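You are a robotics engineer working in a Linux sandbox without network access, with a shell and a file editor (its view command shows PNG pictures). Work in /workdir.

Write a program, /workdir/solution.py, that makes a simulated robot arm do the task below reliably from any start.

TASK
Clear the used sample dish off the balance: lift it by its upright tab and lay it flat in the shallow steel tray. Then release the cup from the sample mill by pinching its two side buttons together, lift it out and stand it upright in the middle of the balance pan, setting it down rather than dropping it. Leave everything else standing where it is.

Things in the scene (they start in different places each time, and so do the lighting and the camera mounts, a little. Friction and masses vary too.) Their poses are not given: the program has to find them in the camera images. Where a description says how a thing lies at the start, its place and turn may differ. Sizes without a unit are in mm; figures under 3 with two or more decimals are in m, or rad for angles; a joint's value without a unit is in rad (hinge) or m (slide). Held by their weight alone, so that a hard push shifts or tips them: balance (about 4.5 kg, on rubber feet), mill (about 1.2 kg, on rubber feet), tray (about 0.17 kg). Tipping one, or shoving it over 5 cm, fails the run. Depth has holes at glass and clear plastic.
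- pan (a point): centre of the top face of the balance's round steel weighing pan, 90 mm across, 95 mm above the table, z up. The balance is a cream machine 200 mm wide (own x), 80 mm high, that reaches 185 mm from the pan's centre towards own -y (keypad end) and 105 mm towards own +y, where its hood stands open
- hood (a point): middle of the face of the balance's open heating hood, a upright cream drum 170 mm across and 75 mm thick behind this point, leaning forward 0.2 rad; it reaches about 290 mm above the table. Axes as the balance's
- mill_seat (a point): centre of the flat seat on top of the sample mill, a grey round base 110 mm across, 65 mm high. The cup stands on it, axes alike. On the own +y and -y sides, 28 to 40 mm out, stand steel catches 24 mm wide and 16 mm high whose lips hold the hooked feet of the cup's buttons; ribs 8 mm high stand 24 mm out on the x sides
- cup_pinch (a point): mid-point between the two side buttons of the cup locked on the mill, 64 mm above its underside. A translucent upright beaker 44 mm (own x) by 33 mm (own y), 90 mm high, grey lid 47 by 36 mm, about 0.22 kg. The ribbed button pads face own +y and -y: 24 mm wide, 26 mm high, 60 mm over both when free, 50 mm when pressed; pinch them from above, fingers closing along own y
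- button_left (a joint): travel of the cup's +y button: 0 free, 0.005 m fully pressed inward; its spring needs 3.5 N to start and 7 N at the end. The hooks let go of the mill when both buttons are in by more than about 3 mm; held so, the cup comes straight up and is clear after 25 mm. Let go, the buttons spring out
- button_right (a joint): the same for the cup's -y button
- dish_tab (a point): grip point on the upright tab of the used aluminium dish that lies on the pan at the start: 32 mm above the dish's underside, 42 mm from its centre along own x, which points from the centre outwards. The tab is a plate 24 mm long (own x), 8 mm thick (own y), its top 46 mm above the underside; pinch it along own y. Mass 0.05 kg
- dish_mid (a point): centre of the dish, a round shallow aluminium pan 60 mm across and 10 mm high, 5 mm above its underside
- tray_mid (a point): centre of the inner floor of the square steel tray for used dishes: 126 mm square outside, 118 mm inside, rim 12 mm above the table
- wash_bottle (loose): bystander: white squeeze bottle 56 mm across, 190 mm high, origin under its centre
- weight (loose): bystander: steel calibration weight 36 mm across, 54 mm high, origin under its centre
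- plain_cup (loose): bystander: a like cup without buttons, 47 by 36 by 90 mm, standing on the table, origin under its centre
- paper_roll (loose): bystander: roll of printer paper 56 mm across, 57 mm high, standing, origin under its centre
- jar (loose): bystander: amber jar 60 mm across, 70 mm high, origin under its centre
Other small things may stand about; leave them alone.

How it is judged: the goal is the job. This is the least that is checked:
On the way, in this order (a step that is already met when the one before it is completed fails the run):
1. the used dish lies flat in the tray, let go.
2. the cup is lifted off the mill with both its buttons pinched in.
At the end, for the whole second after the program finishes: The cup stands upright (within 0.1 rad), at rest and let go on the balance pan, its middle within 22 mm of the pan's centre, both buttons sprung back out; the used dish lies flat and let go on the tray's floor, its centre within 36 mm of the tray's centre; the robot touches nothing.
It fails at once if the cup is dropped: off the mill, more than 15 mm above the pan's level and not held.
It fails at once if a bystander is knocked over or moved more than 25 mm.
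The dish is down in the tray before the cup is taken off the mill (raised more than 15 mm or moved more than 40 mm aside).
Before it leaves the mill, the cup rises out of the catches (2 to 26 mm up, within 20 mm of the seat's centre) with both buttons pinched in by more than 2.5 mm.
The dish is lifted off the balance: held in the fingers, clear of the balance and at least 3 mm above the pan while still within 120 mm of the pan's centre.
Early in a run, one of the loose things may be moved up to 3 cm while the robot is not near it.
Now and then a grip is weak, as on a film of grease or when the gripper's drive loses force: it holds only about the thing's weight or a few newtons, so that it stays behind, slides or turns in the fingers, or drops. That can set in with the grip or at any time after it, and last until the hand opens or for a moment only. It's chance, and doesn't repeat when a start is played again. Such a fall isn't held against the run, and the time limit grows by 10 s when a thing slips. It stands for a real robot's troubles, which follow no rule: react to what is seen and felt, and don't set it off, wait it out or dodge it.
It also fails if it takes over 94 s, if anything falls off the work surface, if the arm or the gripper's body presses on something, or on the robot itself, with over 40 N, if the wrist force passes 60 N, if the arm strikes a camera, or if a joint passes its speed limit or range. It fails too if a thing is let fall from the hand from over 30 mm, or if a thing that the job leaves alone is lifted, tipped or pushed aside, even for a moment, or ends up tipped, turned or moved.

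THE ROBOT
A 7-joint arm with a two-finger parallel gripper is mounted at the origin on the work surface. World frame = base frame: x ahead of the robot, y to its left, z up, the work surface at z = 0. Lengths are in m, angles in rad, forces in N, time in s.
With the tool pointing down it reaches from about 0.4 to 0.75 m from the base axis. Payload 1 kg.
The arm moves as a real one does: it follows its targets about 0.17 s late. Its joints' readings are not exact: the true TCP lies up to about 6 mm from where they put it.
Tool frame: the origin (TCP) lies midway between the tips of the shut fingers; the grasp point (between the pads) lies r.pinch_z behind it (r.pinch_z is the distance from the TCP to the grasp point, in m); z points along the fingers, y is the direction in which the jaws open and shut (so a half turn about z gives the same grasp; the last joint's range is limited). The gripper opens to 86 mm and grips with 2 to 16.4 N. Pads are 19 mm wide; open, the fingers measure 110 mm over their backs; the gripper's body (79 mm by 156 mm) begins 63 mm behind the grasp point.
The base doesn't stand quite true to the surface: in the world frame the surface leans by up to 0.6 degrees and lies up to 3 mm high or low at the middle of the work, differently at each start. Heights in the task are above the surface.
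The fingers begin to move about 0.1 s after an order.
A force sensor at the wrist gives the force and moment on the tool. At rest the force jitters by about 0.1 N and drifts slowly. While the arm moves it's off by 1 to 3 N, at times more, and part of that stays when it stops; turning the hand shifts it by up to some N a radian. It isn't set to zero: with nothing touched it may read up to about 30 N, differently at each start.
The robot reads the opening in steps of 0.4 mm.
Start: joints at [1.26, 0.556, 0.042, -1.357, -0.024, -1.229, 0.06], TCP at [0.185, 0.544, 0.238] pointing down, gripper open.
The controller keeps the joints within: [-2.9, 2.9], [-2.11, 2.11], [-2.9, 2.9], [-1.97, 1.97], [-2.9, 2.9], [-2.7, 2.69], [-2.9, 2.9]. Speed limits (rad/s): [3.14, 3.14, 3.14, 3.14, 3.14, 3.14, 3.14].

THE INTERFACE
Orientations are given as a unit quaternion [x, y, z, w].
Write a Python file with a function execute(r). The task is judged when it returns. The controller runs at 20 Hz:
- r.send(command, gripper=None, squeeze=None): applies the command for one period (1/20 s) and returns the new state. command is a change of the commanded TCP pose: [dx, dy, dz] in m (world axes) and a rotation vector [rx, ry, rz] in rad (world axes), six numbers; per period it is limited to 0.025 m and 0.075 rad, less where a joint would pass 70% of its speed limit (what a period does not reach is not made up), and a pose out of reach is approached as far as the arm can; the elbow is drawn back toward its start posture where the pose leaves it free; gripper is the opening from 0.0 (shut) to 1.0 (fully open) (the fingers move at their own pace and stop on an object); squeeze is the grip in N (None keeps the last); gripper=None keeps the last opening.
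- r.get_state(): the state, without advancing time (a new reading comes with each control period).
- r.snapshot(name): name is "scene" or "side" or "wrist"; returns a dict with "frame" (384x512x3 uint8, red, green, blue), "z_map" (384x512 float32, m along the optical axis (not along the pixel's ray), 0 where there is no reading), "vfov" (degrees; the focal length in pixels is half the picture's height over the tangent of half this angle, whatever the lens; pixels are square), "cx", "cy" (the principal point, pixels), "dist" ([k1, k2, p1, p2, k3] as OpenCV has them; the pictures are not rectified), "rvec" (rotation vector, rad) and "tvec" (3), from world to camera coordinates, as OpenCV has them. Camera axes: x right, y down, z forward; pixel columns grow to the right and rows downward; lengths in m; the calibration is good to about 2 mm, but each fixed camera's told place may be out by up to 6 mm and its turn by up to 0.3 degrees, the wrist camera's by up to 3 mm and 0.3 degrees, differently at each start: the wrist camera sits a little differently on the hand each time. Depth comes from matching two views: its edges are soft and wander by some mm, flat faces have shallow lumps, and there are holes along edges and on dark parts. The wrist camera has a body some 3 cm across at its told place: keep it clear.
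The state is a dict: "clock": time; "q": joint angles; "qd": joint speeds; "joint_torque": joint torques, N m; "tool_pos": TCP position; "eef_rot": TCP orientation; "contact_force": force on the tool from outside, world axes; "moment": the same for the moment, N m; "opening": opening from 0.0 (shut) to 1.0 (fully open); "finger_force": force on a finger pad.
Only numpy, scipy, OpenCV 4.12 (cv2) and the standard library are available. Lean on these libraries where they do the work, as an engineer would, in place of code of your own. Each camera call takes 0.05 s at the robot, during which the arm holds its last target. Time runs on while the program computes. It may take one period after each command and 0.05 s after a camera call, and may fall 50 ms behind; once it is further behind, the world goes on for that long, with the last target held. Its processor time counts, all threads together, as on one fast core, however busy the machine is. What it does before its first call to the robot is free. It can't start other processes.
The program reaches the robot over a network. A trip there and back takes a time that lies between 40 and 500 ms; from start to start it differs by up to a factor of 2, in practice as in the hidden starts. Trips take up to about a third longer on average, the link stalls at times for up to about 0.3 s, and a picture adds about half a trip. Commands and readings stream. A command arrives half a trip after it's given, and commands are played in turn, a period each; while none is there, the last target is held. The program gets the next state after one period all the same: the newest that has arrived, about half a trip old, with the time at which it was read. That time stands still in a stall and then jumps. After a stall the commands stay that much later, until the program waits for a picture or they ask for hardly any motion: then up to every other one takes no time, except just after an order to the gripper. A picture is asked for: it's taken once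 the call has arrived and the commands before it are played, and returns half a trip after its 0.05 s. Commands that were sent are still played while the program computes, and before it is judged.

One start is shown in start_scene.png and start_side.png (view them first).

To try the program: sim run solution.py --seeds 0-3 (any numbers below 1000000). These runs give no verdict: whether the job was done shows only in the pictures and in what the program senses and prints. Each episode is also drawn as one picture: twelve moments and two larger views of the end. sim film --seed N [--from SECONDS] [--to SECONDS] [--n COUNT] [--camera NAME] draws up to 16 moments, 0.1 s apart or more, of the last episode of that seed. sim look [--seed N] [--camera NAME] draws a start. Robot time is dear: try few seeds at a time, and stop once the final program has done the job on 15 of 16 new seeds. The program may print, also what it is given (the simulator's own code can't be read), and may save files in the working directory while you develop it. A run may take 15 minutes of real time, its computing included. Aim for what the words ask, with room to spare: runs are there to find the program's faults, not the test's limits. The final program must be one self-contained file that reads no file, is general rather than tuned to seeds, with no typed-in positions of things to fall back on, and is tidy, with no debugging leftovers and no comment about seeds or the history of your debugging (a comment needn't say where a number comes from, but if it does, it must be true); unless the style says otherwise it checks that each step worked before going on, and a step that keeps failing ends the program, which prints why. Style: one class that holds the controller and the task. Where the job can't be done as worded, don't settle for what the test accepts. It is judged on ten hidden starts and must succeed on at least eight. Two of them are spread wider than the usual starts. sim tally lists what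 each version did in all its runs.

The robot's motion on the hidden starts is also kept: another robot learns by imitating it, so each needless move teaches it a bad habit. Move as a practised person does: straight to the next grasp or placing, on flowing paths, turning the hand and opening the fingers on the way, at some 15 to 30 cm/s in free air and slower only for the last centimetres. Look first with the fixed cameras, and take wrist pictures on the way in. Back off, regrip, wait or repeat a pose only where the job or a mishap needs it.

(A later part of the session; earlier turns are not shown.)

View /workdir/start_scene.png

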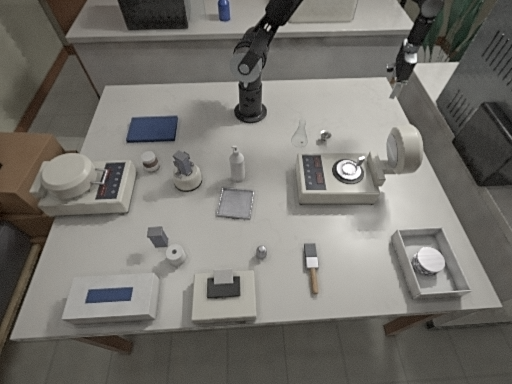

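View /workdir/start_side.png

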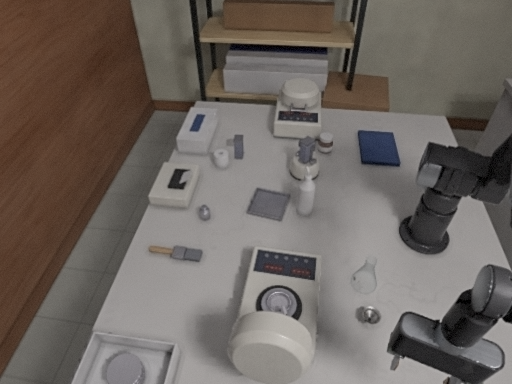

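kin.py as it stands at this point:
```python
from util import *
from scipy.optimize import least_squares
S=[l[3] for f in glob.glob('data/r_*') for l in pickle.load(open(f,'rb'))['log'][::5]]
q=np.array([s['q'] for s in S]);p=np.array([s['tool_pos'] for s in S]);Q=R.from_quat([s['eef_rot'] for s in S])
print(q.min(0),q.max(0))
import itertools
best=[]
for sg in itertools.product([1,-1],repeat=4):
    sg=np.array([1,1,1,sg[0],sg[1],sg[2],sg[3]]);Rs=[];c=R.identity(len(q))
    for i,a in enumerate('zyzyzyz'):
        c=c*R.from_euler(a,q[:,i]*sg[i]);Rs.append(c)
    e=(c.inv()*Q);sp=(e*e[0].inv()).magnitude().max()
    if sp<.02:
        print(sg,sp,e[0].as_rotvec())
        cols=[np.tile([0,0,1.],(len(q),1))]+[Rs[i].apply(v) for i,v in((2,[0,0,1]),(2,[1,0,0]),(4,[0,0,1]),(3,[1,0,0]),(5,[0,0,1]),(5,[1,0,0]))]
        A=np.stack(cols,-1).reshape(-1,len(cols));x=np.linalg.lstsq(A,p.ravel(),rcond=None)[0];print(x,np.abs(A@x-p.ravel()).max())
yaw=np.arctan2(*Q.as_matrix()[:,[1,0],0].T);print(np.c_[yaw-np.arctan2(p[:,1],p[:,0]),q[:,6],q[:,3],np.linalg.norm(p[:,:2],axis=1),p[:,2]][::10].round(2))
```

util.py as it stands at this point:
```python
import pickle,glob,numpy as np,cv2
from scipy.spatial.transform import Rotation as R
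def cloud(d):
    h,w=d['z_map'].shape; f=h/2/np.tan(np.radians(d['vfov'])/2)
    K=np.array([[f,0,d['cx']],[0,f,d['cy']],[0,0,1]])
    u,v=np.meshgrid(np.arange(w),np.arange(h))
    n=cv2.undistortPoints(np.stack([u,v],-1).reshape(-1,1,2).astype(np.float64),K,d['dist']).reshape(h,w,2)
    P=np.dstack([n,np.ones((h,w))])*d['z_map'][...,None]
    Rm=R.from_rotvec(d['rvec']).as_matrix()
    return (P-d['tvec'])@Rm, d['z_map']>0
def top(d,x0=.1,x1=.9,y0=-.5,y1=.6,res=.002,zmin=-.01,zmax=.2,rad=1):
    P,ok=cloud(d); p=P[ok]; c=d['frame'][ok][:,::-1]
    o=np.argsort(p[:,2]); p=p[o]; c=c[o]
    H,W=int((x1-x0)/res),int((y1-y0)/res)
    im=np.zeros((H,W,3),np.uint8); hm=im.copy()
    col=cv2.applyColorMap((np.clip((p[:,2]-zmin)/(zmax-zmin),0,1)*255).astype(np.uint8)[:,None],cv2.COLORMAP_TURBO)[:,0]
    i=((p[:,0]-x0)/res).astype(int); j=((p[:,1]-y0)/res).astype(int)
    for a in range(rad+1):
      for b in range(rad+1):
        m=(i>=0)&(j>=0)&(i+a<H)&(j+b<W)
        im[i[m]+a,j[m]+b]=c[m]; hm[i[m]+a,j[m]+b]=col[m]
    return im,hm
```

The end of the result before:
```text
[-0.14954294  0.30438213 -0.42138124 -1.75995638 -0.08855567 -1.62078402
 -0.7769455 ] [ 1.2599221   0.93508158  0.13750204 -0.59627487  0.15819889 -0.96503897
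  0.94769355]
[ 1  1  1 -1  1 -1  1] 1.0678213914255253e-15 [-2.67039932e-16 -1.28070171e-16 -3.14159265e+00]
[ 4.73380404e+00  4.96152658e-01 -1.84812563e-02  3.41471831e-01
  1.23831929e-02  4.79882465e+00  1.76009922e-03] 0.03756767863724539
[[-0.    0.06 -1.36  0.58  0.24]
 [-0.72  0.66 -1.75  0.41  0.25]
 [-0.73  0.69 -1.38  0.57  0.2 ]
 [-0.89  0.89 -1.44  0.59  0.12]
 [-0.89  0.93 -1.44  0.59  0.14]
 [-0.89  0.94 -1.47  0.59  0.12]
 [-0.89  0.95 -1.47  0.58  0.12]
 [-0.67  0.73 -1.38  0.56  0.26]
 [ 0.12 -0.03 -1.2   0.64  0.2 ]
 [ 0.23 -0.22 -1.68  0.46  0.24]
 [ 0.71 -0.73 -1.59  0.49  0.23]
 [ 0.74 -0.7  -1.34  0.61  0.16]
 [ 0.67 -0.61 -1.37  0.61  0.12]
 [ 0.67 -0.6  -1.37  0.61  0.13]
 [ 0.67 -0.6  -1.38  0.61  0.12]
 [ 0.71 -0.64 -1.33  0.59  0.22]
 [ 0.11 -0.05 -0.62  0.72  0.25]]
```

```bash
cd /workdir; cat >> kin.py <<'E'
Rs=[];c=R.identity(len(q))
for i,a in enumerate('zyzyzyz'):
    c=c*R.from_euler(a,q[:,i]*[1,1,1,-1,1,-1,1][i]);Rs.append(c)
names=[(i,k) for i in range(7) for k in ([0,1,2] if i%2==0 else [0])]
cols=[Rs[i].apply(np.eye(3)[k]) for i,k in names]
A=np.stack(cols,-1).reshape(-1,len(cols));x=np.linalg.lstsq(A,p.ravel(),rcond=1e-9)[0];print(dict(zip(names,x.round(4))),np.abs(A@x-p.ravel()).max())
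E
python3 kin.py | tail -1
```

```text
{(0, 0): np.float64(0.0), (0, 1): np.float64(0.0943), (0, 2): np.float64(0.2822), (1, 0): np.float64(-0.0), (2, 0): np.float64(0.0), (2, 1): np.float64(-0.0725), (2, 2): np.float64(0.4531), (3, 0): np.float64(-0.0), (4, 0): np.float64(0.0), (4, 1): np.float64(-0.0459), (4, 2): np.float64(0.3519), (5, 0): np.float64(0.0), (6, 0): np.float64(-0.0), (6, 1): np.float64(0.0), (6, 2): np.float64(0.3092)} 1.5543122344752192e-15
```

```bash
cd /workdir; cat > solution.py <<'E'
"""Clear the used dish off the balance, then stand the mill's cup on the balance pan.

The fixed cameras give a rough plan of the table; a wrist picture a few centimetres short of each
grasp or placing gives the exact place.

A pose is [x, y, z, yaw, lean]: a turn about the vertical, then a lean about the turned y axis.
The hand's frame has its origin at the grasp point, x towards the wrist camera, y along the jaws
and z up the wrist. A thing's frame has its origin in the middle of its underside and lies like
the hand that holds it. Lengths are in m, angles in rad, forces in N.
"""
from types import SimpleNamespace

import cv2
import numpy as np
from scipy import ndimage, optimize
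from scipy.spatial import cKDTree
from scipy.spatial.transform import Rotation

UP = np.array([0.0, 0.0, 1.0])
TOOL_IN_HAND = Rotation.from_euler("x", np.pi)

# Robot
PERIOD = 0.05
FULL_OPENING = 0.086
SQUEEZE = 16.4
SHOULDER = np.array([0.0, 0.0, 0.282])
WRIST_LENGTH = 0.298          # grasp point to the wrist's centre
REACH = (0.465, 0.792)        # usable distances from the shoulder to the wrist's centre
YAW_RANGE = 2.55              # usable turn of the hand from the direction of the arm
HAND_BOXES = [                # (low corner, high corner): body, drive, camera, wrist
    ((-0.028, -0.078, 0.063), (0.028, 0.078, 0.155)),
    ((-0.053, -0.040, 0.063), (0.000, 0.040, 0.125)),
    ((0.028, 0.000, 0.113), (0.092, 0.045, 0.160)),
    ((-0.038, -0.038, 0.155), (0.038, 0.038, 0.340)),
]

# Motion
SPEED = 0.27
TOUCH_SPEED = 0.035
ACCELERATION = 0.7
TURN_RATE = 1.2
TRAVEL_MARGIN = 0.035         # room wanted round the hand and its load in free air
WORK_MARGIN = 0.022           # room wanted round the hand at a grasp or placing
LEAST_MARGIN = 0.005
FORCE_LIMIT = 22.0
ATTEMPTS = 4

# Scene
CELL = 0.004
GRID_ORIGIN = np.array([0.0, -0.8])
GRID_SHAPE = (250, 400)
BALANCE_TOP = 0.080
PAN_HEIGHT = 0.095
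PAN_RADIUS = 0.045
SEAT_HEIGHT = 0.065
TRAY_HALF = 0.063
RIM_RADIUS = 0.0285           # of the middle of the dish's rim


def wrap(angle, period=2 * np.pi):
    return (angle + period / 2) % period - period / 2


def heading(yaw):
    return np.array([np.cos(yaw), np.sin(yaw), 0.0])


def rotation(pose):
    """The orientation of one pose or of several."""
    return Rotation.from_euler("ZY", np.asarray(pose)[..., 3:])


def shifted(pose, offset):
    return pose + np.r_[offset, 0.0, 0.0]


def spread(points, centre):
    """Horizontal distances of points from a centre."""
    return np.linalg.norm(points[..., :2] - centre[:2], axis=-1)


def between(values, low, high):
    return (values > low) & (values < high)


def box_distance(points, low, high):
    return np.linalg.norm(np.maximum(np.maximum(low - points, points - high), 0), axis=-1)


def bounding_rectangle(points):
    """Centre, length, width and lengthwise direction of points as seen from above."""
    centre, (a, b), degrees = cv2.minAreaRect(points[:, :2].astype(np.float32))
    return np.array(centre), max(a, b), min(a, b), np.radians(degrees + (90 if b > a else 0))


def fit_plane(points, tolerances):
    """(a, b, c) of z = a x + b y + c, dropping points beyond each tolerance in turn."""
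    design = np.c_[points[:, :2], np.ones(len(points))]
    plane = np.array([0.0, 0.0, np.median(points[:, 2])])
    for tolerance in tolerances:
        close = np.abs(design @ plane - points[:, 2]) < tolerance
        plane = np.linalg.lstsq(design[close], points[close, 2], rcond=None)[0]
    return plane


def height_above(points, plane):
    return points[..., 2] - points[..., :2] @ plane[:2] - plane[2]


def polyline(corners, step=0.0005):
    corners = np.array(corners)
    return np.vstack([np.linspace(a, b, int(np.linalg.norm(b - a) / step) + 2)
                      for a, b in zip(corners, corners[1:])])


class BalanceLoader:
    """The arm's controller, its sight and the task."""

    def __init__(self, robot):
        self.robot = robot
        # grip: the grasp point in the thing's frame. width: the jaws' gap on it. opening: the gap
        # to come and go with. top: length, width and height of its top face. section: its outline
        # in x and z as the wrist camera sees it, within +-slice of its middle.
        self.dish = SimpleNamespace(
            name="dish", grip=np.array([-0.042, 0.0, 0.032]), width=0.008, opening=0.040,
            top=(0.024, 0.008, 0.046), box=((-0.054, -0.03, 0.0), (0.03, 0.03, 0.046)),
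            edge=0.028, weight=0.5, turns=(0.0,), slice=0.003, pose=None,
            section=polyline([(-0.054, 0.046), (-0.030, 0.046), (-0.030, 0.010), (-0.025, 0.003),
                              (0.024, 0.003), (0.027, 0.010), (0.030, 0.010)]))
        self.cup = SimpleNamespace(
            name="cup", grip=np.array([0.0, 0.0, 0.064]), width=0.050, opening=0.082,
            top=(0.047, 0.036, 0.090), box=((-0.024, -0.033, 0.0), (0.024, 0.033, 0.090)),
            edge=0.022, weight=2.2, turns=(0.0, np.pi), slice=0.012, pose=None,
            section=polyline([(-0.0235, 0.090), (0.0235, 0.090), (0.0235, 0.083)]))
        self.pan = self.tray = None       # poses of the pan's top and of the tray's floor
        self.clutter = np.empty((0, 3))   # points on everything that stands on the table
        self.obstacles = self.clutter
        self.hold = None                  # (thing, grasp point in its frame, hand's lean to it)
        self.rays = {}
        self.camera = None
        self.trip = 0.0
        self.opening = FULL_OPENING
        self.state = robot.get_state()
        self.pose = self.measured_pose()
        self.tcp = np.array(self.state["tool_pos"])
        self.tool = Rotation.from_quat(self.state["eef_rot"])

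    # ------------------------------------------------------------------ the task

    def run(self):
        try:
            self.survey()
            self.transfer(self.dish)
            self.transfer(self.cup)
            self.withdraw()
        except RuntimeError as error:
            self.report(f"stopped: {error}")
        else:
            self.report("done")

    def report(self, text):
        print(f"{self.state['clock']:5.1f} s  {text}")

    def transfer(self, thing):
        """Bring the thing to its place, picking it up afresh after a mishap."""
        for _ in range(ATTEMPTS):
            self.approach(thing)
            if self.is_in_place(thing) or (self.pick(thing) and self.carry(thing)
                                           and self.set_down(thing)):
                self.report(f"the {thing.name} is in its place")
                return
        raise RuntimeError(f"the {thing.name} is not in its place after {ATTEMPTS} attempts")

    def approach(self, thing):
        """Come to just above the thing and measure where it is."""
        self.update_obstacles(thing)
        self.travel(self.hover(self.choose_grasp(thing), 0.075), thing.opening)
        view = self.look()
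        if not self.locate(thing, view, 0.06):
            self.search(thing)
        elif thing is self.dish and not self.pan_measured:
            self.measure_pan(view)
        self.update_obstacles(thing)

    def pick(self, thing):
        """Go down to the thing and grip it; False if the grip is not as it should be."""
        grasp = self.choose_grasp(thing)
        unloaded = self.force()
        self.follow(self.descent(grasp, 0.04), slow_end=0.005)
        self.wait(0.15)
        self.set_jaws(0.0)
        if thing is self.dish:
            self.add_clutter(self.level(self.robot.snapshot("scene")))
            self.update_obstacles(thing)
        self.wait_for_jaws()
        if thing is self.cup:
            self.centre_jaws(unloaded)
        if abs(self.gap() - thing.width) > 0.003 or self.state["finger_force"] < 0.6 * SQUEEZE:
            self.report(f"poor grip on the {thing.name}: {self.gap() * 1000:.1f} mm, "
                        f"{self.state['finger_force']:.1f} N")
            self.let_go(thing)
            return False
        self.hold = (thing, thing.grip, grasp[4])
        return True

    def centre_jaws(self, unloaded):
        """Give way along the jaws until they press both of the locked cup's buttons alike."""
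        across = heading(self.pose[3] + np.pi / 2)
        for _ in range(4):
            push = (self.force() - unloaded) @ across
            if abs(push) < 3.0:
                return
            self.follow([self.pose, shifted(self.pose, across * np.clip(push / 4000, -0.002, 0.002))])
            self.settle()

    def carry(self, thing):
        """Lift the thing and bring it above its place; False if it is lost on the way."""
        unloaded = self.force()
        start = self.pose.copy()

        def trouble():
            pull = unloaded[2] - self.force()[2]
            return abs(self.gap() - thing.width) > 0.5 * thing.width ** 0.5 / 10 or pull > 11.0

        goal = self.hover(self.choose_placing(thing), 0.06 if thing is self.dish else 0.035)
        rise = 0.03 if thing is self.cup else 0.015
        if self.follow(self.route(goal, rise), slow_start=0.8 * rise, stop_if=trouble):
            return True
        self.report(f"the {thing.name} slipped: gap {self.gap() * 1000:.1f} mm")
        self.lose(thing)
        return False

    def lose(self, thing):
        where = self.measured_pose()
        self.let_go(thing)
        if not self.locate(thing, self.look(), np.inf):
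            thing.pose[:2] = where[:2]
            self.search(thing)

    def set_down(self, thing):
        """Put the thing down in its place and let go; False if it does not end up there."""
        view = self.look()
        if not self.measure_hold(thing, view):
            self.report(f"the {thing.name} is no longer in the hand")
            self.lose(thing)
            return False
        if thing is self.dish:
            self.measure_tray(view)
        unloaded = self.force()
        place = self.place_for(thing, self.pose[3])
        self.follow(self.descent(shifted(self.hand_pose(place), -0.001 * UP), 0.02), slow_end=0.006)
        for _ in range(5):
            self.settle()
            if self.force()[2] - unloaded[2] > 1.0 + thing.weight / 2:
                break
            self.follow([self.pose, shifted(self.pose, -0.002 * UP)])
        else:
            self.report(f"no support felt under the {thing.name}")
        self.let_go(thing)
        thing.pose = place
        return self.locate(thing, self.look(), 0.05) and self.is_in_place(thing)

    def let_go(self, thing):
        self.hold = None
        self.set_jaws(thing.opening)
        self.wait_for_jaws()

    def withdraw(self):
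        self.follow(self.descent(self.pose, 0.04, self.hover(self.pose, 0.08))[::-1], slow_start=0.005)
        self.settle()

    def is_in_place(self, thing):
        place, limit = (self.tray, 0.028) if thing is self.dish else (self.pan, 0.016)
        return (spread(thing.pose, place) < limit and abs(thing.pose[2] - place[2]) < 0.005
                and thing.tilt < 0.07)

    def search(self, thing):
        raise RuntimeError(f"the {thing.name} is not to be seen")

    # ------------------------------------------------------------------ choosing poses

    def hand_pose(self, thing_pose, hold=None):
        """Where the hand is when the thing it holds is at the given pose."""
        _, grip, lean = hold or self.hold
        return np.r_[thing_pose[:3] + rotation(thing_pose).apply(grip),
                     thing_pose[3], thing_pose[4] + lean]

    def hover(self, pose, height):
        """A pose above the given one; over the pan it also keeps back from the leaning hood."""
        back = 0.35 * height * (spread(pose, self.pan) < 0.12)
        return shifted(pose, height * UP - back * heading(self.pan[3] + np.pi / 2))

    def place_for(self, thing, yaw):
        if thing is self.dish:
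            return np.r_[self.tray[:3] + 0.010 * heading(yaw), yaw, 0.0]
        return np.r_[self.pan[:3], yaw, 0.0]

    def pose_costs(self, poses, opening):
        """Penalties for hand poses that are cramped or out of reach, there or just above."""
        above = np.array([self.hover(pose, 0.07) for pose in poses])
        room = np.minimum(self.clearance(poses, opening), self.clearance(above, opening))
        usable = self.reachable(poses) & self.reachable(above) & (room > LEAST_MARGIN)
        return np.where(usable, 200 * np.maximum(WORK_MARGIN - room, 0)
                        + 20 * np.maximum(TRAVEL_MARGIN - room, 0), np.inf)

    def placings(self, thing, hold, yaw):
        """Hand poses that put the thing in its place, and the cost of each, coming from a yaw."""
        poses = np.array([self.hand_pose(self.place_for(thing, yaw + turn), hold)
                          for turn in np.linspace(-np.pi, np.pi, 25)])
        costs = self.pose_costs(poses, thing.opening) + np.abs(poses[:, 3] - yaw)
        if thing is self.dish:
            costs += 0.6 * np.abs(wrap(poses[:, 3] - self.cup.pose[3], np.pi))
        return poses, costs

    def choose_placing(self, thing):
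        poses, costs = self.placings(thing, self.hold, self.pose[3])
        if np.isinf(costs.min()):
            raise RuntimeError(f"no room or reach to put the {thing.name} down")
        return poses[costs.argmin()]

    def choose_grasp(self, thing):
        """The grasp with the least turn and lean that leaves room here and at the thing's place."""
        options = []
        for turn in thing.turns:
            nearest = self.pose[3] + wrap(thing.pose[3] + turn - self.pose[3])
            for yaw in (nearest, nearest - np.copysign(2 * np.pi, nearest - self.pose[3])):
                for lean in np.arange(-4, 6) * 0.1:
                    options.append(self.hand_pose(np.r_[thing.pose[:3], yaw, 0.0],
                                                  (thing, thing.grip, lean)))
        options = np.array(options)
        options = options[self.reachable(options)]
        if not len(options):
            raise RuntimeError(f"the {thing.name} is out of reach")
        costs = (self.pose_costs(options, thing.opening) + np.abs(options[:, 3] - self.pose[3])
                 + 3 * np.abs(options[:, 4]))
        best, least = None, np.inf
        for index in np.argsort(costs):
            if costs[index] >= least:
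                break
            pose = options[index]
            onward = self.placings(thing, (thing, thing.grip, pose[4]), pose[3])[1].min()
            if costs[index] + 0.5 * onward < least:
                best, least = pose, costs[index] + 0.5 * onward
        if best is None:
            raise RuntimeError(f"no room to grasp and place the {thing.name}")
        return best

    def reachable(self, poses):
        wrist = poses[:, :3] + rotation(poses).apply(WRIST_LENGTH * UP)
        turn = poses[:, 3] - np.arctan2(wrist[:, 1], wrist[:, 0])
        return between(np.linalg.norm(wrist - SHOULDER, axis=1), *REACH) & (np.abs(turn) < YAW_RANGE)

    @staticmethod
    def hand_boxes(opening):
        half = opening / 2
        return HAND_BOXES + [((-0.011, half, -0.012), (0.011, half + 0.014, 0.063)),
                             ((-0.011, -half - 0.014, -0.012), (0.011, -half, 0.063))]

    def clearance(self, poses, opening, hold=None):
        """For each pose, the distance from the hand and what it holds to the nearest obstacle."""
        points = self.obstacles
        points = points[((points > poses[:, :3].min(0) - (0.2, 0.2, 0.12))
                         & (points < poses[:, :3].max(0) + (0.2, 0.2, 1.0))).all(1)]
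        offsets = points[None] - poses[:, None, :3]
        index, other = np.nonzero((offsets[..., 0] ** 2 + offsets[..., 1] ** 2 < 0.17 ** 2)
                                  & (offsets[..., 2] > (-0.12 if hold else -0.05)))
        local = np.einsum("ni,nij->nj", offsets[index, other], rotation(poses).as_matrix()[index])
        distances = [box_distance(local, *box) for box in self.hand_boxes(opening)]
        if hold:
            thing, grip, lean = hold
            distances.append(box_distance(Rotation.from_euler("y", lean).apply(local) + grip, *thing.box))
        room = np.full(len(poses), 0.05)
        np.minimum.at(room, index, np.min(distances, axis=0))
        return room

    # ------------------------------------------------------------------ paths

    @staticmethod
    def curve(start, first, second, end, count=40):
        """A cubic Bezier curve between two poses, the hand turning evenly along it."""
        t = np.linspace(0, 1, count)[:, None]
        places = ((1 - t) ** 3 * start[:3] + 3 * t * (1 - t) ** 2 * first
                  + 3 * t ** 2 * (1 - t) * second + t ** 3 * end[:3])
        return np.hstack([places, start[3:] + (end[3:] - start[3:]) * t * t * (3 - 2 * t)])

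    def descent(self, goal, straight, start=None):
        """A path that swings in above the goal and ends going straight down."""
        start = self.pose if start is None else start
        above = shifted(goal, np.clip(start[2] - goal[2] - 0.01, 0, straight) * UP)
        third = (start[2] - above[2]) / 3 * UP
        return np.vstack([self.curve(start, start[:3] - third, above[:3] + third, above, 20),
                          np.linspace(above, goal, 20)[1:]])

    def route(self, goal, rise, opening=None):
        """The shortest arch to the goal that keeps clear, going straight up by `rise` at first."""
        start = shifted(self.pose, rise * UP)
        span = (goal - start)[:3] * (1, 1, 0)
        side = np.cross(UP, span) / (np.linalg.norm(span) + 1e-9)
        opening = opening or self.gap()
        ends = self.clearance(np.array([start, goal]), opening, self.hold)
        arches = []
        for lift in (0.015, 0.04, 0.07, 0.1, 0.14, 0.18, 0.23):
            top = max(start[2], goal[2]) + lift
            for swing in (0.0, 0.04, -0.04, 0.08, -0.08, 0.13, -0.13, 0.19, -0.19):
                for inset in (0.25, 0.0):
                    first = np.r_[start[:2], top] + inset * span * (rise == 0) + swing * side
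                    second = np.r_[goal[:2], top] - inset * span + swing * side
                    arch = self.curve(start, first, second, goal)
                    steps = np.linalg.norm(np.diff(arch[:, :3], axis=0), axis=1)
                    arches.append((np.r_[0, steps.cumsum()], arch))
        best, most = None, -np.inf
        for run, arch in sorted(arches, key=lambda item: item[0][-1]):
            if not self.reachable(arch[2:-2]).all():
                continue
            wanted = np.minimum(np.minimum(ends[0] + 0.15 * run, ends[1] + 0.15 * (run[-1] - run)) - 0.003,
                                TRAVEL_MARGIN)[1::2]
            room = self.clearance(arch[1::2], opening, self.hold)
            spare = (room - wanted).min()
            if spare > most and (room > np.minimum(wanted, 2 * LEAST_MARGIN)).all():
                best, most = arch, spare
            if spare >= 0:
                break
        if best is None:
            raise RuntimeError("no clear path")
        return np.vstack([np.linspace(self.pose, start, 12)[:-1], best])

    def travel(self, goal, opening):
        """Move the empty hand to the goal, first drawing it off whatever is between its fingers."""
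        rise = 0.0
        for thing in (self.dish, self.cup):
            if spread(thing.pose, self.pose) < 0.07:
                rise = max(rise, thing.pose[2] + thing.top[2] + 0.018 - self.pose[2])
        path = self.route(goal, rise, max(opening, self.opening))
        self.follow(path, jaws=(rise, opening), slow_start=0.0 if rise else None)

    # ------------------------------------------------------------------ control

    def measured_pose(self):
        tool = Rotation.from_quat(self.state["eef_rot"])
        yaw, lean, _ = (tool * TOOL_IN_HAND).as_euler("ZYX")
        return np.r_[self.state["tool_pos"] - tool.apply(UP) * self.robot.pinch_z, yaw, lean]

    def gap(self):
        return self.state["opening"] * FULL_OPENING

    def force(self):
        return np.array(self.state["contact_force"])

    def command(self, pose, **gripper):
        tool = rotation(pose) * TOOL_IN_HAND
        tcp = pose[:3] + tool.apply(UP) * self.robot.pinch_z
        change = np.r_[tcp - self.tcp, (tool * self.tool.inv()).as_rotvec()]
        self.state = self.robot.send(change, **gripper)
        self.pose, self.tcp, self.tool = pose.copy(), tcp, tool

    def set_jaws(self, opening, pose=None):
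        self.opening = opening
        self.command(self.pose if pose is None else pose,
                     gripper=opening / FULL_OPENING, squeeze=SQUEEZE)

    def follow(self, path, slow_start=None, slow_end=None, jaws=None, stop_if=None):
        """Run along a path, at touching speed for `slow_start` and `slow_end` metres at its ends.

        jaws = (distance, opening) sets the jaws on the way. Returns False if `stop_if` cut it short.
        """
        path = np.array(path)
        steps = np.diff(path, axis=0)
        lengths = np.maximum(np.linalg.norm(steps[:, :3], axis=1),
                             np.linalg.norm(steps[:, 3:], axis=1) * SPEED / TURN_RATE)
        marks = np.r_[0, np.cumsum(lengths + 1e-9)]
        run = np.linspace(0, marks[-1], 400)
        middle = (run[1:] + run[:-1]) / 2
        speed = np.full_like(middle, SPEED)
        for slow, distance in ((slow_start, middle), (slow_end, marks[-1] - middle)):
            speed = np.minimum(speed, np.sqrt(2 * ACCELERATION * distance))
            if slow is not None:
                speed = np.minimum(speed, TOUCH_SPEED + 4.0 * np.maximum(distance - slow, 0))
        times = np.r_[0, np.cumsum(np.diff(run) / speed)]
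        progress = np.interp(np.arange(0, times[-1] + 2 * PERIOD, PERIOD), times, run)
        poses = np.column_stack([np.interp(progress, marks, column) for column in path.T])
        poses = ndimage.uniform_filter1d(poses, 3, axis=0, mode="nearest")
        unloaded = self.force()
        for pose, distance in zip(poses, progress):
            if jaws and distance >= jaws[0]:
                self.set_jaws(jaws[1], pose)
                jaws = None
            else:
                self.command(pose)
            if stop_if and stop_if():
                return False
            if np.linalg.norm(self.force() - unloaded) > FORCE_LIMIT:
                raise RuntimeError("the hand has run into something")
        return True

    def wait(self, seconds):
        for _ in range(round(seconds / PERIOD)):
            self.command(self.pose)

    def wait_until_steady(self, reading, tolerance, delay):
        """Hold still until the last command has been felt and the reading has stopped changing."""
        since = self.state["clock"] + self.trip + delay
        history = []
        while self.state["clock"] < since + 1.5:
            self.command(self.pose)
            now = self.state["clock"]
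            history.append((now, reading()))
            earlier = [value for then, value in history if then < now - 0.08]
            if now >= since and earlier and np.linalg.norm(reading() - earlier[-1]) < tolerance:
                return

    def settle(self):
        self.wait_until_steady(lambda: np.array(self.state["tool_pos"]), 0.0005, 0.2)

    def wait_for_jaws(self):
        closing = self.opening < self.gap()
        deadline = self.state["clock"] + self.trip + 1.0
        while self.state["clock"] < deadline and abs(self.gap() - self.opening) > 0.004 and not (
                closing and self.state["finger_force"] > 1.0):
            self.command(self.pose)
        if closing:
            self.wait_until_steady(self.gap, 0.0005, -self.trip)

    # ------------------------------------------------------------------ pictures

    def cloud(self, picture):
        """A picture's pixels as world points, and which of them have a depth."""
        depth = picture["z_map"]
        rows, columns = depth.shape
        key = (picture["vfov"], picture["cx"], picture["cy"])
        if key not in self.rays:
            focal = rows / 2 / np.tan(np.radians(picture["vfov"]) / 2)
            matrix = np.array([[focal, 0, picture["cx"]], [0, focal, picture["cy"]], [0, 0, 1]])
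            pixels = np.mgrid[:columns, :rows].T.reshape(-1, 1, 2).astype(np.float32)
            rays = cv2.undistortPoints(pixels, matrix, np.asarray(picture["dist"]))
            self.rays[key] = np.dstack([rays.reshape(rows, columns, 2), np.ones_like(depth)])
        to_world = Rotation.from_rotvec(picture["rvec"]).as_matrix().astype(np.float32)
        points = (self.rays[key] * depth[..., None]).reshape(-1, 3) - np.float32(picture["tvec"])
        return (points @ to_world).reshape(rows, columns, 3), depth > 0

    def level(self, picture):
        """A fixed camera's points over the table, z being the height above it."""
        points, seen = self.cloud(picture)
        points = points[seen]
        corner = GRID_ORIGIN + np.array(GRID_SHAPE) * CELL - CELL
        points = points[between(points[:, :2], GRID_ORIGIN, corner).all(1)]
        table = points[(np.abs(points[:, 2]) < 0.03) & between(spread(points, SHOULDER), 0.25, 0.8)]
        points[:, 2] = height_above(points, fit_plane(table[::5], (0.015, 0.007, 0.004, 0.004)))
        return points[points[:, 2] > -0.01]

    def calibrate_wrist(self, picture):
        """Note how the wrist camera sits on the hand, and its error, from the open fingers' pads."""
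        hand = Rotation.from_quat(self.state["eef_rot"]) * TOOL_IN_HAND
        origin = self.measured_pose()[:3]
        turn = Rotation.from_rotvec(picture["rvec"])
        points, seen = self.cloud(picture)
        local = (points[seen] - origin) @ hand.as_matrix()
        pads = local[(np.abs(local) < (0.014, 0.055, 0.009)).all(1)]
        faces = [pads[(np.abs(pads[:, 0]) < 0.005) & (pads[:, 1] * side > 0), 1] for side in (-1, 1)]
        if min(map(len, faces)) < 20:
            raise RuntimeError("the wrist camera does not see the fingers")
        error = np.array([np.percentile(pads[:, 0], 90) - 0.009,
                          np.mean([np.median(face) for face in faces]), 0.0])
        self.camera = SimpleNamespace(turn=turn * hand, grasp=turn.apply(origin) + picture["tvec"],
                                      error=error)

    def look(self):
        """A wrist picture: world points, the same in the hand's frame, and which are of the scene."""
        picture = self.robot.snapshot("wrist")
        self.state = self.robot.get_state()
        to_world = Rotation.from_rotvec(picture["rvec"]).inv()
        hand = (to_world * self.camera.turn).as_matrix().astype(np.float32)
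        origin = np.float32(to_world.apply(self.camera.grasp - picture["tvec"]))
        points, seen = self.cloud(picture)
        points -= hand @ np.float32(self.camera.error)
        local = (points - origin) @ hand
        close = seen & (local[..., 2] > -0.02)
        seen[close] = np.min([box_distance(local[close], *box)
                              for box in self.hand_boxes(self.gap())], axis=0) > 0.001
        return SimpleNamespace(points=points, local=local, seen=seen)

    # ------------------------------------------------------------------ the fixed cameras' survey

    def survey(self):
        scene = self.robot.snapshot("scene")
        started = self.robot.get_state()["clock"]
        side, wrist = self.robot.snapshot("side"), self.robot.snapshot("wrist")
        self.state = self.robot.get_state()
        self.trip = max((self.state["clock"] - started) / 2 - 0.05, 0.06) / 1.5
        self.calibrate_wrist(wrist)
        scene, side = self.level(scene), self.level(side)
        self.pan = self.find_pan(scene)
        self.pan_measured = False
        self.dish.pose = self.find_dish(scene)
        self.cup.pose = self.find_cup(scene)
        self.tray = self.find_tray(scene)
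        self.add_clutter(scene)
        self.add_clutter(side)

    @staticmethod
    def cells(points):
        return tuple(((points[:, :2] - GRID_ORIGIN) / CELL).astype(int).T)

    def find_pan(self, points):
        """The pan of the balance whose hood stands open, from the outline of the balance's top."""
        top = points[np.abs(points[:, 2] - BALANCE_TOP) < 0.008]
        mask = np.zeros(GRID_SHAPE, np.uint8)
        mask[self.cells(top)] = 1
        mask = cv2.morphologyEx(mask, cv2.MORPH_CLOSE, np.ones((3, 3)))
        mask = cv2.morphologyEx(mask, cv2.MORPH_OPEN, np.ones((4, 4)), anchor=(2, 2))
        labels = ndimage.label(mask)[0][self.cells(top)]
        tall = points[between(points[:, 2], 0.2, 0.3)]
        best, most = None, 50
        for label in np.flatnonzero(np.bincount(labels)[1:] > 500) + 1:
            centre, length, width, direction = bounding_rectangle(top[labels == label])
            if abs(length - 0.28) > 0.04 or abs(width - 0.2) > 0.03:
                continue
            for back in (direction, direction + np.pi):
                pan = np.r_[centre, PAN_HEIGHT] + (0.185 - length / 2) * heading(back)
                hood = np.sum(spread(tall, pan + 0.15 * heading(back)) < 0.09)
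                if hood > most:
                    best, most = np.r_[pan, back - np.pi / 2, 0.0], hood
        if best is None:
            raise RuntimeError("no balance with an open hood in sight")
        return best

    def find_dish(self, points):
        """The dish on the pan, turned as its tab shows."""
        tab = points[between(spread(points, self.pan), 0.015, 0.068)
                     & between(points[:, 2] - PAN_HEIGHT, 0.018, 0.052)]
        if len(tab) < 3:
            raise RuntimeError("no dish on the pan")
        near = np.linalg.norm(tab[:, None, :2] - tab[None, :, :2], axis=2) < 0.012
        tab = tab[near[(near @ (tab[:, 2] - PAN_HEIGHT) ** 2).argmax()]].mean(0)
        yaw = np.arctan2(self.pan[1] - tab[1], self.pan[0] - tab[0])
        return np.r_[self.pan[:3], yaw, 0.0]

    def find_cup(self, points):
        """The cup on the mill: a small lid at the right height with the mill's top round it."""
        lid_height = SEAT_HEIGHT + self.cup.top[2]
        lids = points[np.abs(points[:, 2] - lid_height) < 0.006]
        seats = points[between(points[:, 2] - SEAT_HEIGHT, -0.02, 0.006)]

        def count(among, radius):
            return cKDTree(among[:, :2]).query_ball_point(lids[:, :2], radius, return_length=True)

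        scores = (np.minimum(2 * count(lids, 0.03) - count(lids, 0.06), count(seats, 0.056))
                  + 0.1 * count(lids, 0.015))
        if not len(lids) or scores.max() < 40:
            raise RuntimeError("no cup on the mill in sight")
        lid = lids[spread(lids, lids[scores.argmax()]) < 0.04]
        centre = np.r_[lid[:, :2].mean(0), SEAT_HEIGHT]
        upper = points[(spread(points, centre) < 0.04) & (points[:, 2] > SEAT_HEIGHT + 0.06)] - centre
        boxes = (((-0.022, -0.017, 0.084), (0.022, 0.017, 0.1)), ((-0.011, -0.029, 0.05), (0.011, 0.029, 0.078)))

        def misfit(yaw):
            local = Rotation.from_euler("z", -yaw).apply(upper)
            return np.minimum(np.min([box_distance(local, *box) for box in boxes], axis=0), 0.004).sum()

        return np.r_[centre, min(np.linspace(0, np.pi, 36, endpoint=False), key=misfit), 0.0]

    def find_tray(self, points):
        """The tray: a square that stands a few millimetres proud of the table round it."""
        low = points[points[:, 2] < 0.013]
        counts, sums = np.zeros((2, *GRID_SHAPE), np.float32)
        np.add.at(counts, self.cells(low), 1)
        np.add.at(sums, self.cells(low), low[:, 2])
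        known = np.float32(counts > 0)
        heights = sums / np.maximum(counts, 1)
        places = np.moveaxis(np.indices(GRID_SHAPE), 0, -1) * CELL + GRID_ORIGIN + CELL / 2
        in_reach = between(spread(places, SHOULDER), 0.3, 0.85)
        u, v = np.mgrid[-30:31, -30:31] * CELL
        best, most = None, 0.002
        for yaw in np.radians(np.arange(0, 90, 15)):
            out = np.maximum(np.abs(u * np.cos(yaw) + v * np.sin(yaw)), np.abs(v * np.cos(yaw) - u * np.sin(yaw)))
            means, in_sight = [], in_reach.copy()
            for zone in (out < TRAY_HALF, between(out, TRAY_HALF + 0.004, TRAY_HALF + 0.02)):
                kernel = np.float32(zone / zone.sum())
                share = cv2.filter2D(known, -1, kernel)
                means.append(cv2.filter2D(heights, -1, kernel) / np.maximum(share, 0.01))
                in_sight &= share > 0.4
            step = np.where(in_sight & (means[0] < 0.009), means[0] - means[1], 0)
            peak = np.unravel_index(step.argmax(), GRID_SHAPE)
            if step[peak] > most:
                best, most = np.r_[places[peak], 0.003, yaw, 0.0], step[peak]
        if best is None:
            raise RuntimeError("no tray in sight")
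        return best

    def add_clutter(self, points):
        """Note what stands on the table, leaving out the robot and stray points along edges."""
        robot = (spread(points, SHOULDER) < 0.2) | (
            (spread(points, self.pose) < 0.11) & (points[:, 2] > self.pose[2] - 0.03))
        points = points[between(points[:, 2], 0.02, 0.22) & ~robot & (spread(points, SHOULDER) < 0.95)]
        voxels = np.ravel_multi_index(np.int32((points - np.r_[GRID_ORIGIN, 0]) / 0.012).T, (200,) * 3)
        _, first, counts = np.unique(voxels, return_index=True, return_counts=True)
        points = points[first[counts >= 3]]
        if len(self.clutter):
            points = points[cKDTree(self.clutter).query(points)[0] > 0.008]
        self.clutter = np.vstack([self.clutter, points])

    def update_obstacles(self, thing):
        """The obstacles while working on a thing: the hood, and the clutter but for the thing."""
        angles = np.linspace(0, 2 * np.pi, 48, endpoint=False)
        rings = [(0.085, depth) for depth in np.linspace(0, 0.075, 6)] + [(r, 0.0) for r in (0.07, 0.05, 0.03)]
        drum = np.vstack([np.c_[r * np.cos(angles), np.full(48, depth), r * np.sin(angles)] for r, depth in rings])
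        drum = Rotation.from_euler("x", 0.2).apply(drum) + (0.0, 0.122, 0.100)
        hood = rotation(self.pan).apply(drum) + self.pan[:3]
        points = self.clutter
        own = (spread(points, thing.pose) < 0.045) & (points[:, 2] > thing.pose[2] + 0.02)
        over_pan = (spread(points, self.pan) < 0.075) & (points[:, 2] > PAN_HEIGHT)
        modelled = (spread(points, hood.mean(0)) < 0.13) & (points[:, 2] > 0.135)
        self.obstacles = np.vstack([points[~(own | over_pan | modelled)], hood])

    # ------------------------------------------------------------------ wrist measurements

    @staticmethod
    def top_faces(view, length, width):
        """Yield centre, direction and tilt of each upward face of about the given size."""
        heights = cv2.medianBlur(np.where(view.seen, view.points[..., 2], np.float32(-1)), 5)
        flat = (cv2.morphologyEx(heights, cv2.MORPH_GRADIENT, np.ones((3, 3))) < 0.0013) & view.seen
        labels = ndimage.label(flat)[0]
        sizes = np.bincount(labels.ravel())
        for label, (rows, columns) in enumerate(ndimage.find_objects(labels), 1):
            if not 30 < sizes[label] < 20000:
                continue
            window = (slice(max(rows.start - 4, 0), rows.stop + 4), slice(max(columns.start - 4, 0), columns.stop + 4))
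            points = view.points[window]
            plane = fit_plane(points[labels[window] == label], (0.02, 0.003))
            face = points[view.seen[window] & (np.abs(height_above(points, plane)) < 0.0015)]
            if len(face) < 30:
                continue
            centre, long, short, direction = bounding_rectangle(face)
            if -0.007 < long - length < 0.003 and -0.004 < short - width < 0.003:
                yield np.r_[centre, plane @ np.r_[centre, 1]], direction, np.hypot(*plane[:2])

    def locate(self, thing, view, radius):
        """Update the pose of the thing if the view shows it within `radius` of where it was."""
        faces = sorted(self.top_faces(view, *thing.top[:2]), key=lambda face: spread(face[0], thing.pose))
        for top, direction, tilt in faces:
            points = view.points[view.seen]
            points = points[spread(points, top) < 0.085]
            found = (self.confirm_dish if thing is self.dish else self.confirm_cup)(points, top, direction, tilt)
            if found and spread(found[0], thing.pose) < radius:
                thing.pose, thing.tilt = found
                return True
        return False

    def confirm_dish(self, points, tab, direction, _):
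        """Pose and tilt of the dish if there is a round rim next to the tab."""
        underside = tab[2] - self.dish.top[2]
        for yaw in (direction, direction + np.pi):
            centre = tab - self.dish.grip[0] * heading(yaw)
            floor = points[spread(points, centre) < 0.018]
            if len(floor) < 50 or abs(np.median(floor[:, 2]) - underside - 0.003) > 0.012:
                continue
            plane = fit_plane(floor, (0.01, 0.002))
            rim = points[between(height_above(points, plane), 0.004, 0.009) & (spread(points, centre) < 0.04)]
            if len(rim) < 50:
                continue
            centre = optimize.least_squares(lambda c: spread(rim, c) - RIM_RADIUS, centre[:2],
                                            loss="cauchy", f_scale=0.001, x_scale=0.01).x
            ring = rim[np.abs(spread(rim, centre) - RIM_RADIUS) < 0.003, :2] - centre
            sectors = np.unique(np.floor(np.arctan2(ring[:, 1], ring[:, 0]) * 6 / np.pi))
            if len(sectors) >= 9 and len(ring) > 0.6 * len(rim):
                yaw = np.arctan2(centre[1] - tab[1], centre[0] - tab[0])
                middle = tab - self.dish.grip[0] * heading(yaw)
                return np.r_[middle[:2], underside, yaw, 0.0], np.hypot(*plane[:2])
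        return None

    def confirm_cup(self, points, lid, direction, tilt):
        """Pose and tilt of the cup if there are buttons below the lid, sprung out."""
        local = Rotation.from_euler("z", -direction).apply(points - lid)
        buttons = ((np.abs(local[:, 0]) < 0.013) & between(np.abs(local[:, 1]), 0.026, 0.034)
                   & between(local[:, 2], -0.019, -0.008))
        if buttons.sum() < 15:
            return None
        return np.r_[lid - self.cup.top[2] * UP, direction, 0.0], tilt

    def measure_pan(self, view):
        """Refine the pan's place from the part of its face that shows round the dish."""
        points = view.points[view.seen]
        face = points[(spread(points, self.pan) < 0.07) & (np.abs(points[:, 2] - self.dish.pose[2]) < 0.002)]
        if len(face) < 200:
            raise RuntimeError("the dish does not lie on a pan")
        centre, radius = cv2.minEnclosingCircle(np.ascontiguousarray(face[:, :2]))
        if abs(radius - PAN_RADIUS) > 0.006:
            raise RuntimeError("the pan's edge is not to be made out")
        self.pan[:3] = *centre, np.median(face[:, 2])
        self.pan_measured = True

    def measure_tray(self, view):
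        """Refine the tray's place from its rim and floor."""
        points = view.points[view.seen][::3]
        points = points[(spread(points, self.tray) < 0.115) & (points[:, 2] < 0.035)]
        floor = points[spread(points, self.tray) < 0.048]
        if len(floor) < 50:
            raise RuntimeError("the tray's floor is hidden")
        plane = fit_plane(floor, (0.004, 0.002))
        rim = points[between(points[:, 2] - plane @ np.r_[self.tray[:2], 1], 0.005, 0.013)]

        def misses(guess):
            local = Rotation.from_euler("z", -guess[2]).apply(rim - np.r_[guess[:2], 0])
            return np.abs(local[:, :2]).max(1) - (TRAY_HALF - 0.002)

        guess = self.tray[[0, 1, 3]]
        if len(rim) > 50:
            for scale in (0.006, 0.002):
                guess = optimize.least_squares(misses, guess, loss="cauchy", f_scale=scale,
                                               x_scale=(0.01, 0.01, 0.1)).x
        if len(rim) <= 50 or np.mean(np.abs(misses(guess)) < 0.004) < 0.5:
            raise RuntimeError("the tray's rim is not to be made out")
        self.tray = np.r_[guess[:2], plane @ np.r_[guess[:2], 1], guess[2], 0.0]

    def measure_hold(self, thing, view):
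        """Find how the thing has slid and turned between the pads; False if it is not there."""
        local = view.local[view.seen]
        reach = 0.09 if thing is self.dish else 0.05
        points = local[(np.abs(local[:, 1]) < thing.slice) & (np.linalg.norm(local, axis=1) < reach)][:, ::2]
        if len(points) < 60:
            return False
        points = points[::len(points) // 150 + 1]
        outline = cKDTree(thing.section)

        def misses(hold):
            x, z, lean = hold
            c, s = np.cos(lean), np.sin(lean)
            return outline.query(points @ np.array([[c, -s], [s, c]]) + (x, z))[0]

        fits = []
        for turn in (0.0, -0.35, -0.7, -1.05, 0.35):
            guess = (thing.grip[0], thing.grip[2], self.hold[2] + turn)
            fit = optimize.least_squares(misses, guess, loss="soft_l1", f_scale=0.001,
                                         x_scale=(0.01, 0.01, 0.2), max_nfev=25)
            fits.append((np.mean(fit.fun < 0.002), *fit.x))
            if fits[-1][0] > 0.85:
                break
        share, x, z, lean = max(fits)
        self.report(f"hold {share:.2f} {x:.4f} {z:.4f} {lean:.3f} (was {self.hold[2]:.3f})")
        if share < 0.6:
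            return False
        self.hold = (thing, np.array([x, 0.0, z]), lean)
        return True


def execute(r):
    cv2.setNumThreads(1)
    BalanceLoader(r).run()
E
cat > off.py <<'E'
import time,sys
from util import *
import solution as S
class Fake:
    pinch_z=.0115
    def __init__(s,D):s.D=D
    def get_state(s):return s.D['s']
    def snapshot(s,n):return s.D[n][0]
np.set_printoptions(precision=3,suppress=True,linewidth=200)
ims=[]
for f in sorted(glob.glob('data/p_*')):
    D=pickle.load(open(f,'rb'));b=S.BalanceLoader(Fake(D));t=time.process_time();b.survey();t1=time.process_time()
    b.update_obstacles(b.dish);g=b.choose_grasp(b.dish);t2=time.process_time();p=b.route(b.hover(g,.075),0,.086);t3=time.process_time()
    print(b.pan,b.dish.pose[3],b.cup.pose,b.tray,b.camera.error*1e3,len(b.obstacles))
    b.pose=g;b.hold=(b.dish,b.dish.grip,g[4]);b.state=dict(b.state,opening=.1);pl=b.choose_placing(b.dish);p2=b.route(b.hover(pl,.06),.015);t4=time.process_time()
    print('   ',g,b.clearance(g[None],.04),pl,b.clearance(pl[None],.04),p[:,2].max(),p2[:,2].max(),np.diff([t,t1,t2,t3,t4]))
    im=np.zeros((380,500,3),np.uint8);o=b.obstacles;o=o[np.argsort(o[:,2])]
    px=lambda q:(int((q[1]+.6)*400),int((q[0]-.05)*400))
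    for q in o:cv2.circle(im,px(q),2,cv2.applyColorMap(np.uint8([[min(q[2]/.22,1)*255]]),cv2.COLORMAP_TURBO)[0,0].tolist(),-1)
    for q in np.vstack([p,p2]):cv2.circle(im,px(q),1,(255,255,255),-1)
    for q in (b.tray,b.cup.pose,b.pan):cv2.line(im,px(q),px(q[:3]+.05*S.heading(q[3])),(255,0,255),2)
    ims.append(im)
    bt=o[(abs(o[:,0]-.42)<.08)&(abs(o[:,1]+.06)<.06)];print('    bottle',bt[:,2].max())
cv2.imwrite('m.png',np.vstack([np.hstack(ims[i:i+4]) for i in(0,4)]))
E
OMP_NUM_THREADS=1 python3 off.py
```

View /workdir/m.png

```text
[0.624 0.187 0.095 0.174 0.   ] 0.985438821471426 [ 0.715 -0.08   0.065  3.054  0.   ] [ 0.438 -0.358  0.003  0.     0.   ] [-1.69   2.019  0.   ] 3233
    [0.601 0.152 0.127 0.985 0.   ] [0.02] [ 0.42  -0.385  0.035  0.985  0.   ] [0.038] 0.2580530828354511 0.1677881623088724 [0.598 0.04  0.03  0.064]
    bottle 0.16668063402175903
[ 0.648  0.122  0.095 -0.203  0.   ] -1.2371274227443947 [ 0.558 -0.241  0.065  0.611  0.   ] [ 0.382 -0.29   0.003  1.309  0.   ] [-1.86  -0.976  0.   ] 3226
    [ 0.634  0.162  0.127 -1.237  0.1  ] [0.018] [ 0.372 -0.26   0.035 -1.237  0.1  ] [0.05] 0.2580555864628822 0.21193536640873928 [0.416 0.013 0.048 0.16 ]
    bottle 0.17818373441696167
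[0.487 0.222 0.095 0.028 0.   ] -1.111538358184944 [ 0.584 -0.15   0.065  2.356  0.   ] [ 0.474 -0.354  0.003  0.     0.   ] [-0.307 -0.313  0.   ] 3078
    [ 0.468  0.26   0.127 -1.112  0.1  ] [0.017] [ 0.46  -0.325  0.035 -1.112  0.1  ] [0.05] 0.27556324610239685 0.24175785161583987 [0.411 0.016 0.083 0.248]
    bottle 0.17130695283412933
[ 0.577  0.226  0.095 -0.18   0.   ] -0.2243540149312943 [ 0.63  -0.076  0.065  2.094  0.   ] [ 0.538 -0.31   0.003  1.309  0.   ] [-2.818 -0.413  0.   ] 3298
    [ 0.536  0.236  0.127 -0.224  0.   ] [0.021] [ 0.507 -0.303  0.035 -0.224  0.   ] [0.05] 0.2580514072770432 0.24175785161583987 [0.403 0.017 0.02  0.233]
    bottle 0.17132800817489624
[ 0.571  0.187  0.095 -0.1    0.   ] 0.27109779011086366 [ 0.548 -0.255  0.065  2.094  0.   ] [ 0.642 -0.106  0.003  0.     0.   ] [ 1.831 -0.679  0.   ] 3139
    [0.531 0.176 0.127 0.271 0.   ] [0.02] [ 0.611 -0.115  0.035  0.271  0.   ] [0.033] 0.2498675678730321 0.1677881623088724 [0.4   0.026 0.019 0.077]
    bottle 0.1721343845129013
[ 0.556  0.299  0.095 -0.16   0.   ] 0.7209085818333338 [ 0.59  -0.177  0.065  2.443  0.   ] [ 0.57  -0.326  0.003  0.     0.   ] [ 0.075 -0.084  0.   ] 3233
    [0.524 0.271 0.127 0.721 0.   ] [0.021] [ 0.546 -0.347  0.035  0.721  0.   ] [0.043] 0.25531931240945455 0.27158033682294047 [0.394 0.02  0.019 0.335]
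    bottle 0.17821308970451355
[ 0.594  0.137  0.095 -0.054  0.   ] 0.34483389497579936 [ 0.484 -0.218  0.065  2.793  0.   ] [ 0.626 -0.234  0.003  0.262  0.   ] [-0.255 -0.551  0.   ] 3111
    [0.554 0.123 0.127 0.345 0.   ] [0.021] [ 0.594 -0.237  0.035  0.083  0.   ] [0.03] 0.2553181293501486 0.1677881623088724 [0.386 0.023 0.017 0.05 ]
    bottle 0.16587191820144653
[ 0.525  0.285  0.095 -0.104  0.   ] -0.6845472811448243 [ 0.66  -0.123  0.065  0.698  0.   ] [ 0.41  -0.318  0.003  0.     0.   ] [-0.752  0.832  0.   ] 3276
    [ 0.492  0.311  0.127 -0.685  0.3  ] [0.021] [ 0.385 -0.298  0.035 -0.685  0.3  ] [0.034] 0.24965052436931845 0.27158033682294047 [0.394 0.023 0.035 0.287]
    bottle 0.1675850749015808
```

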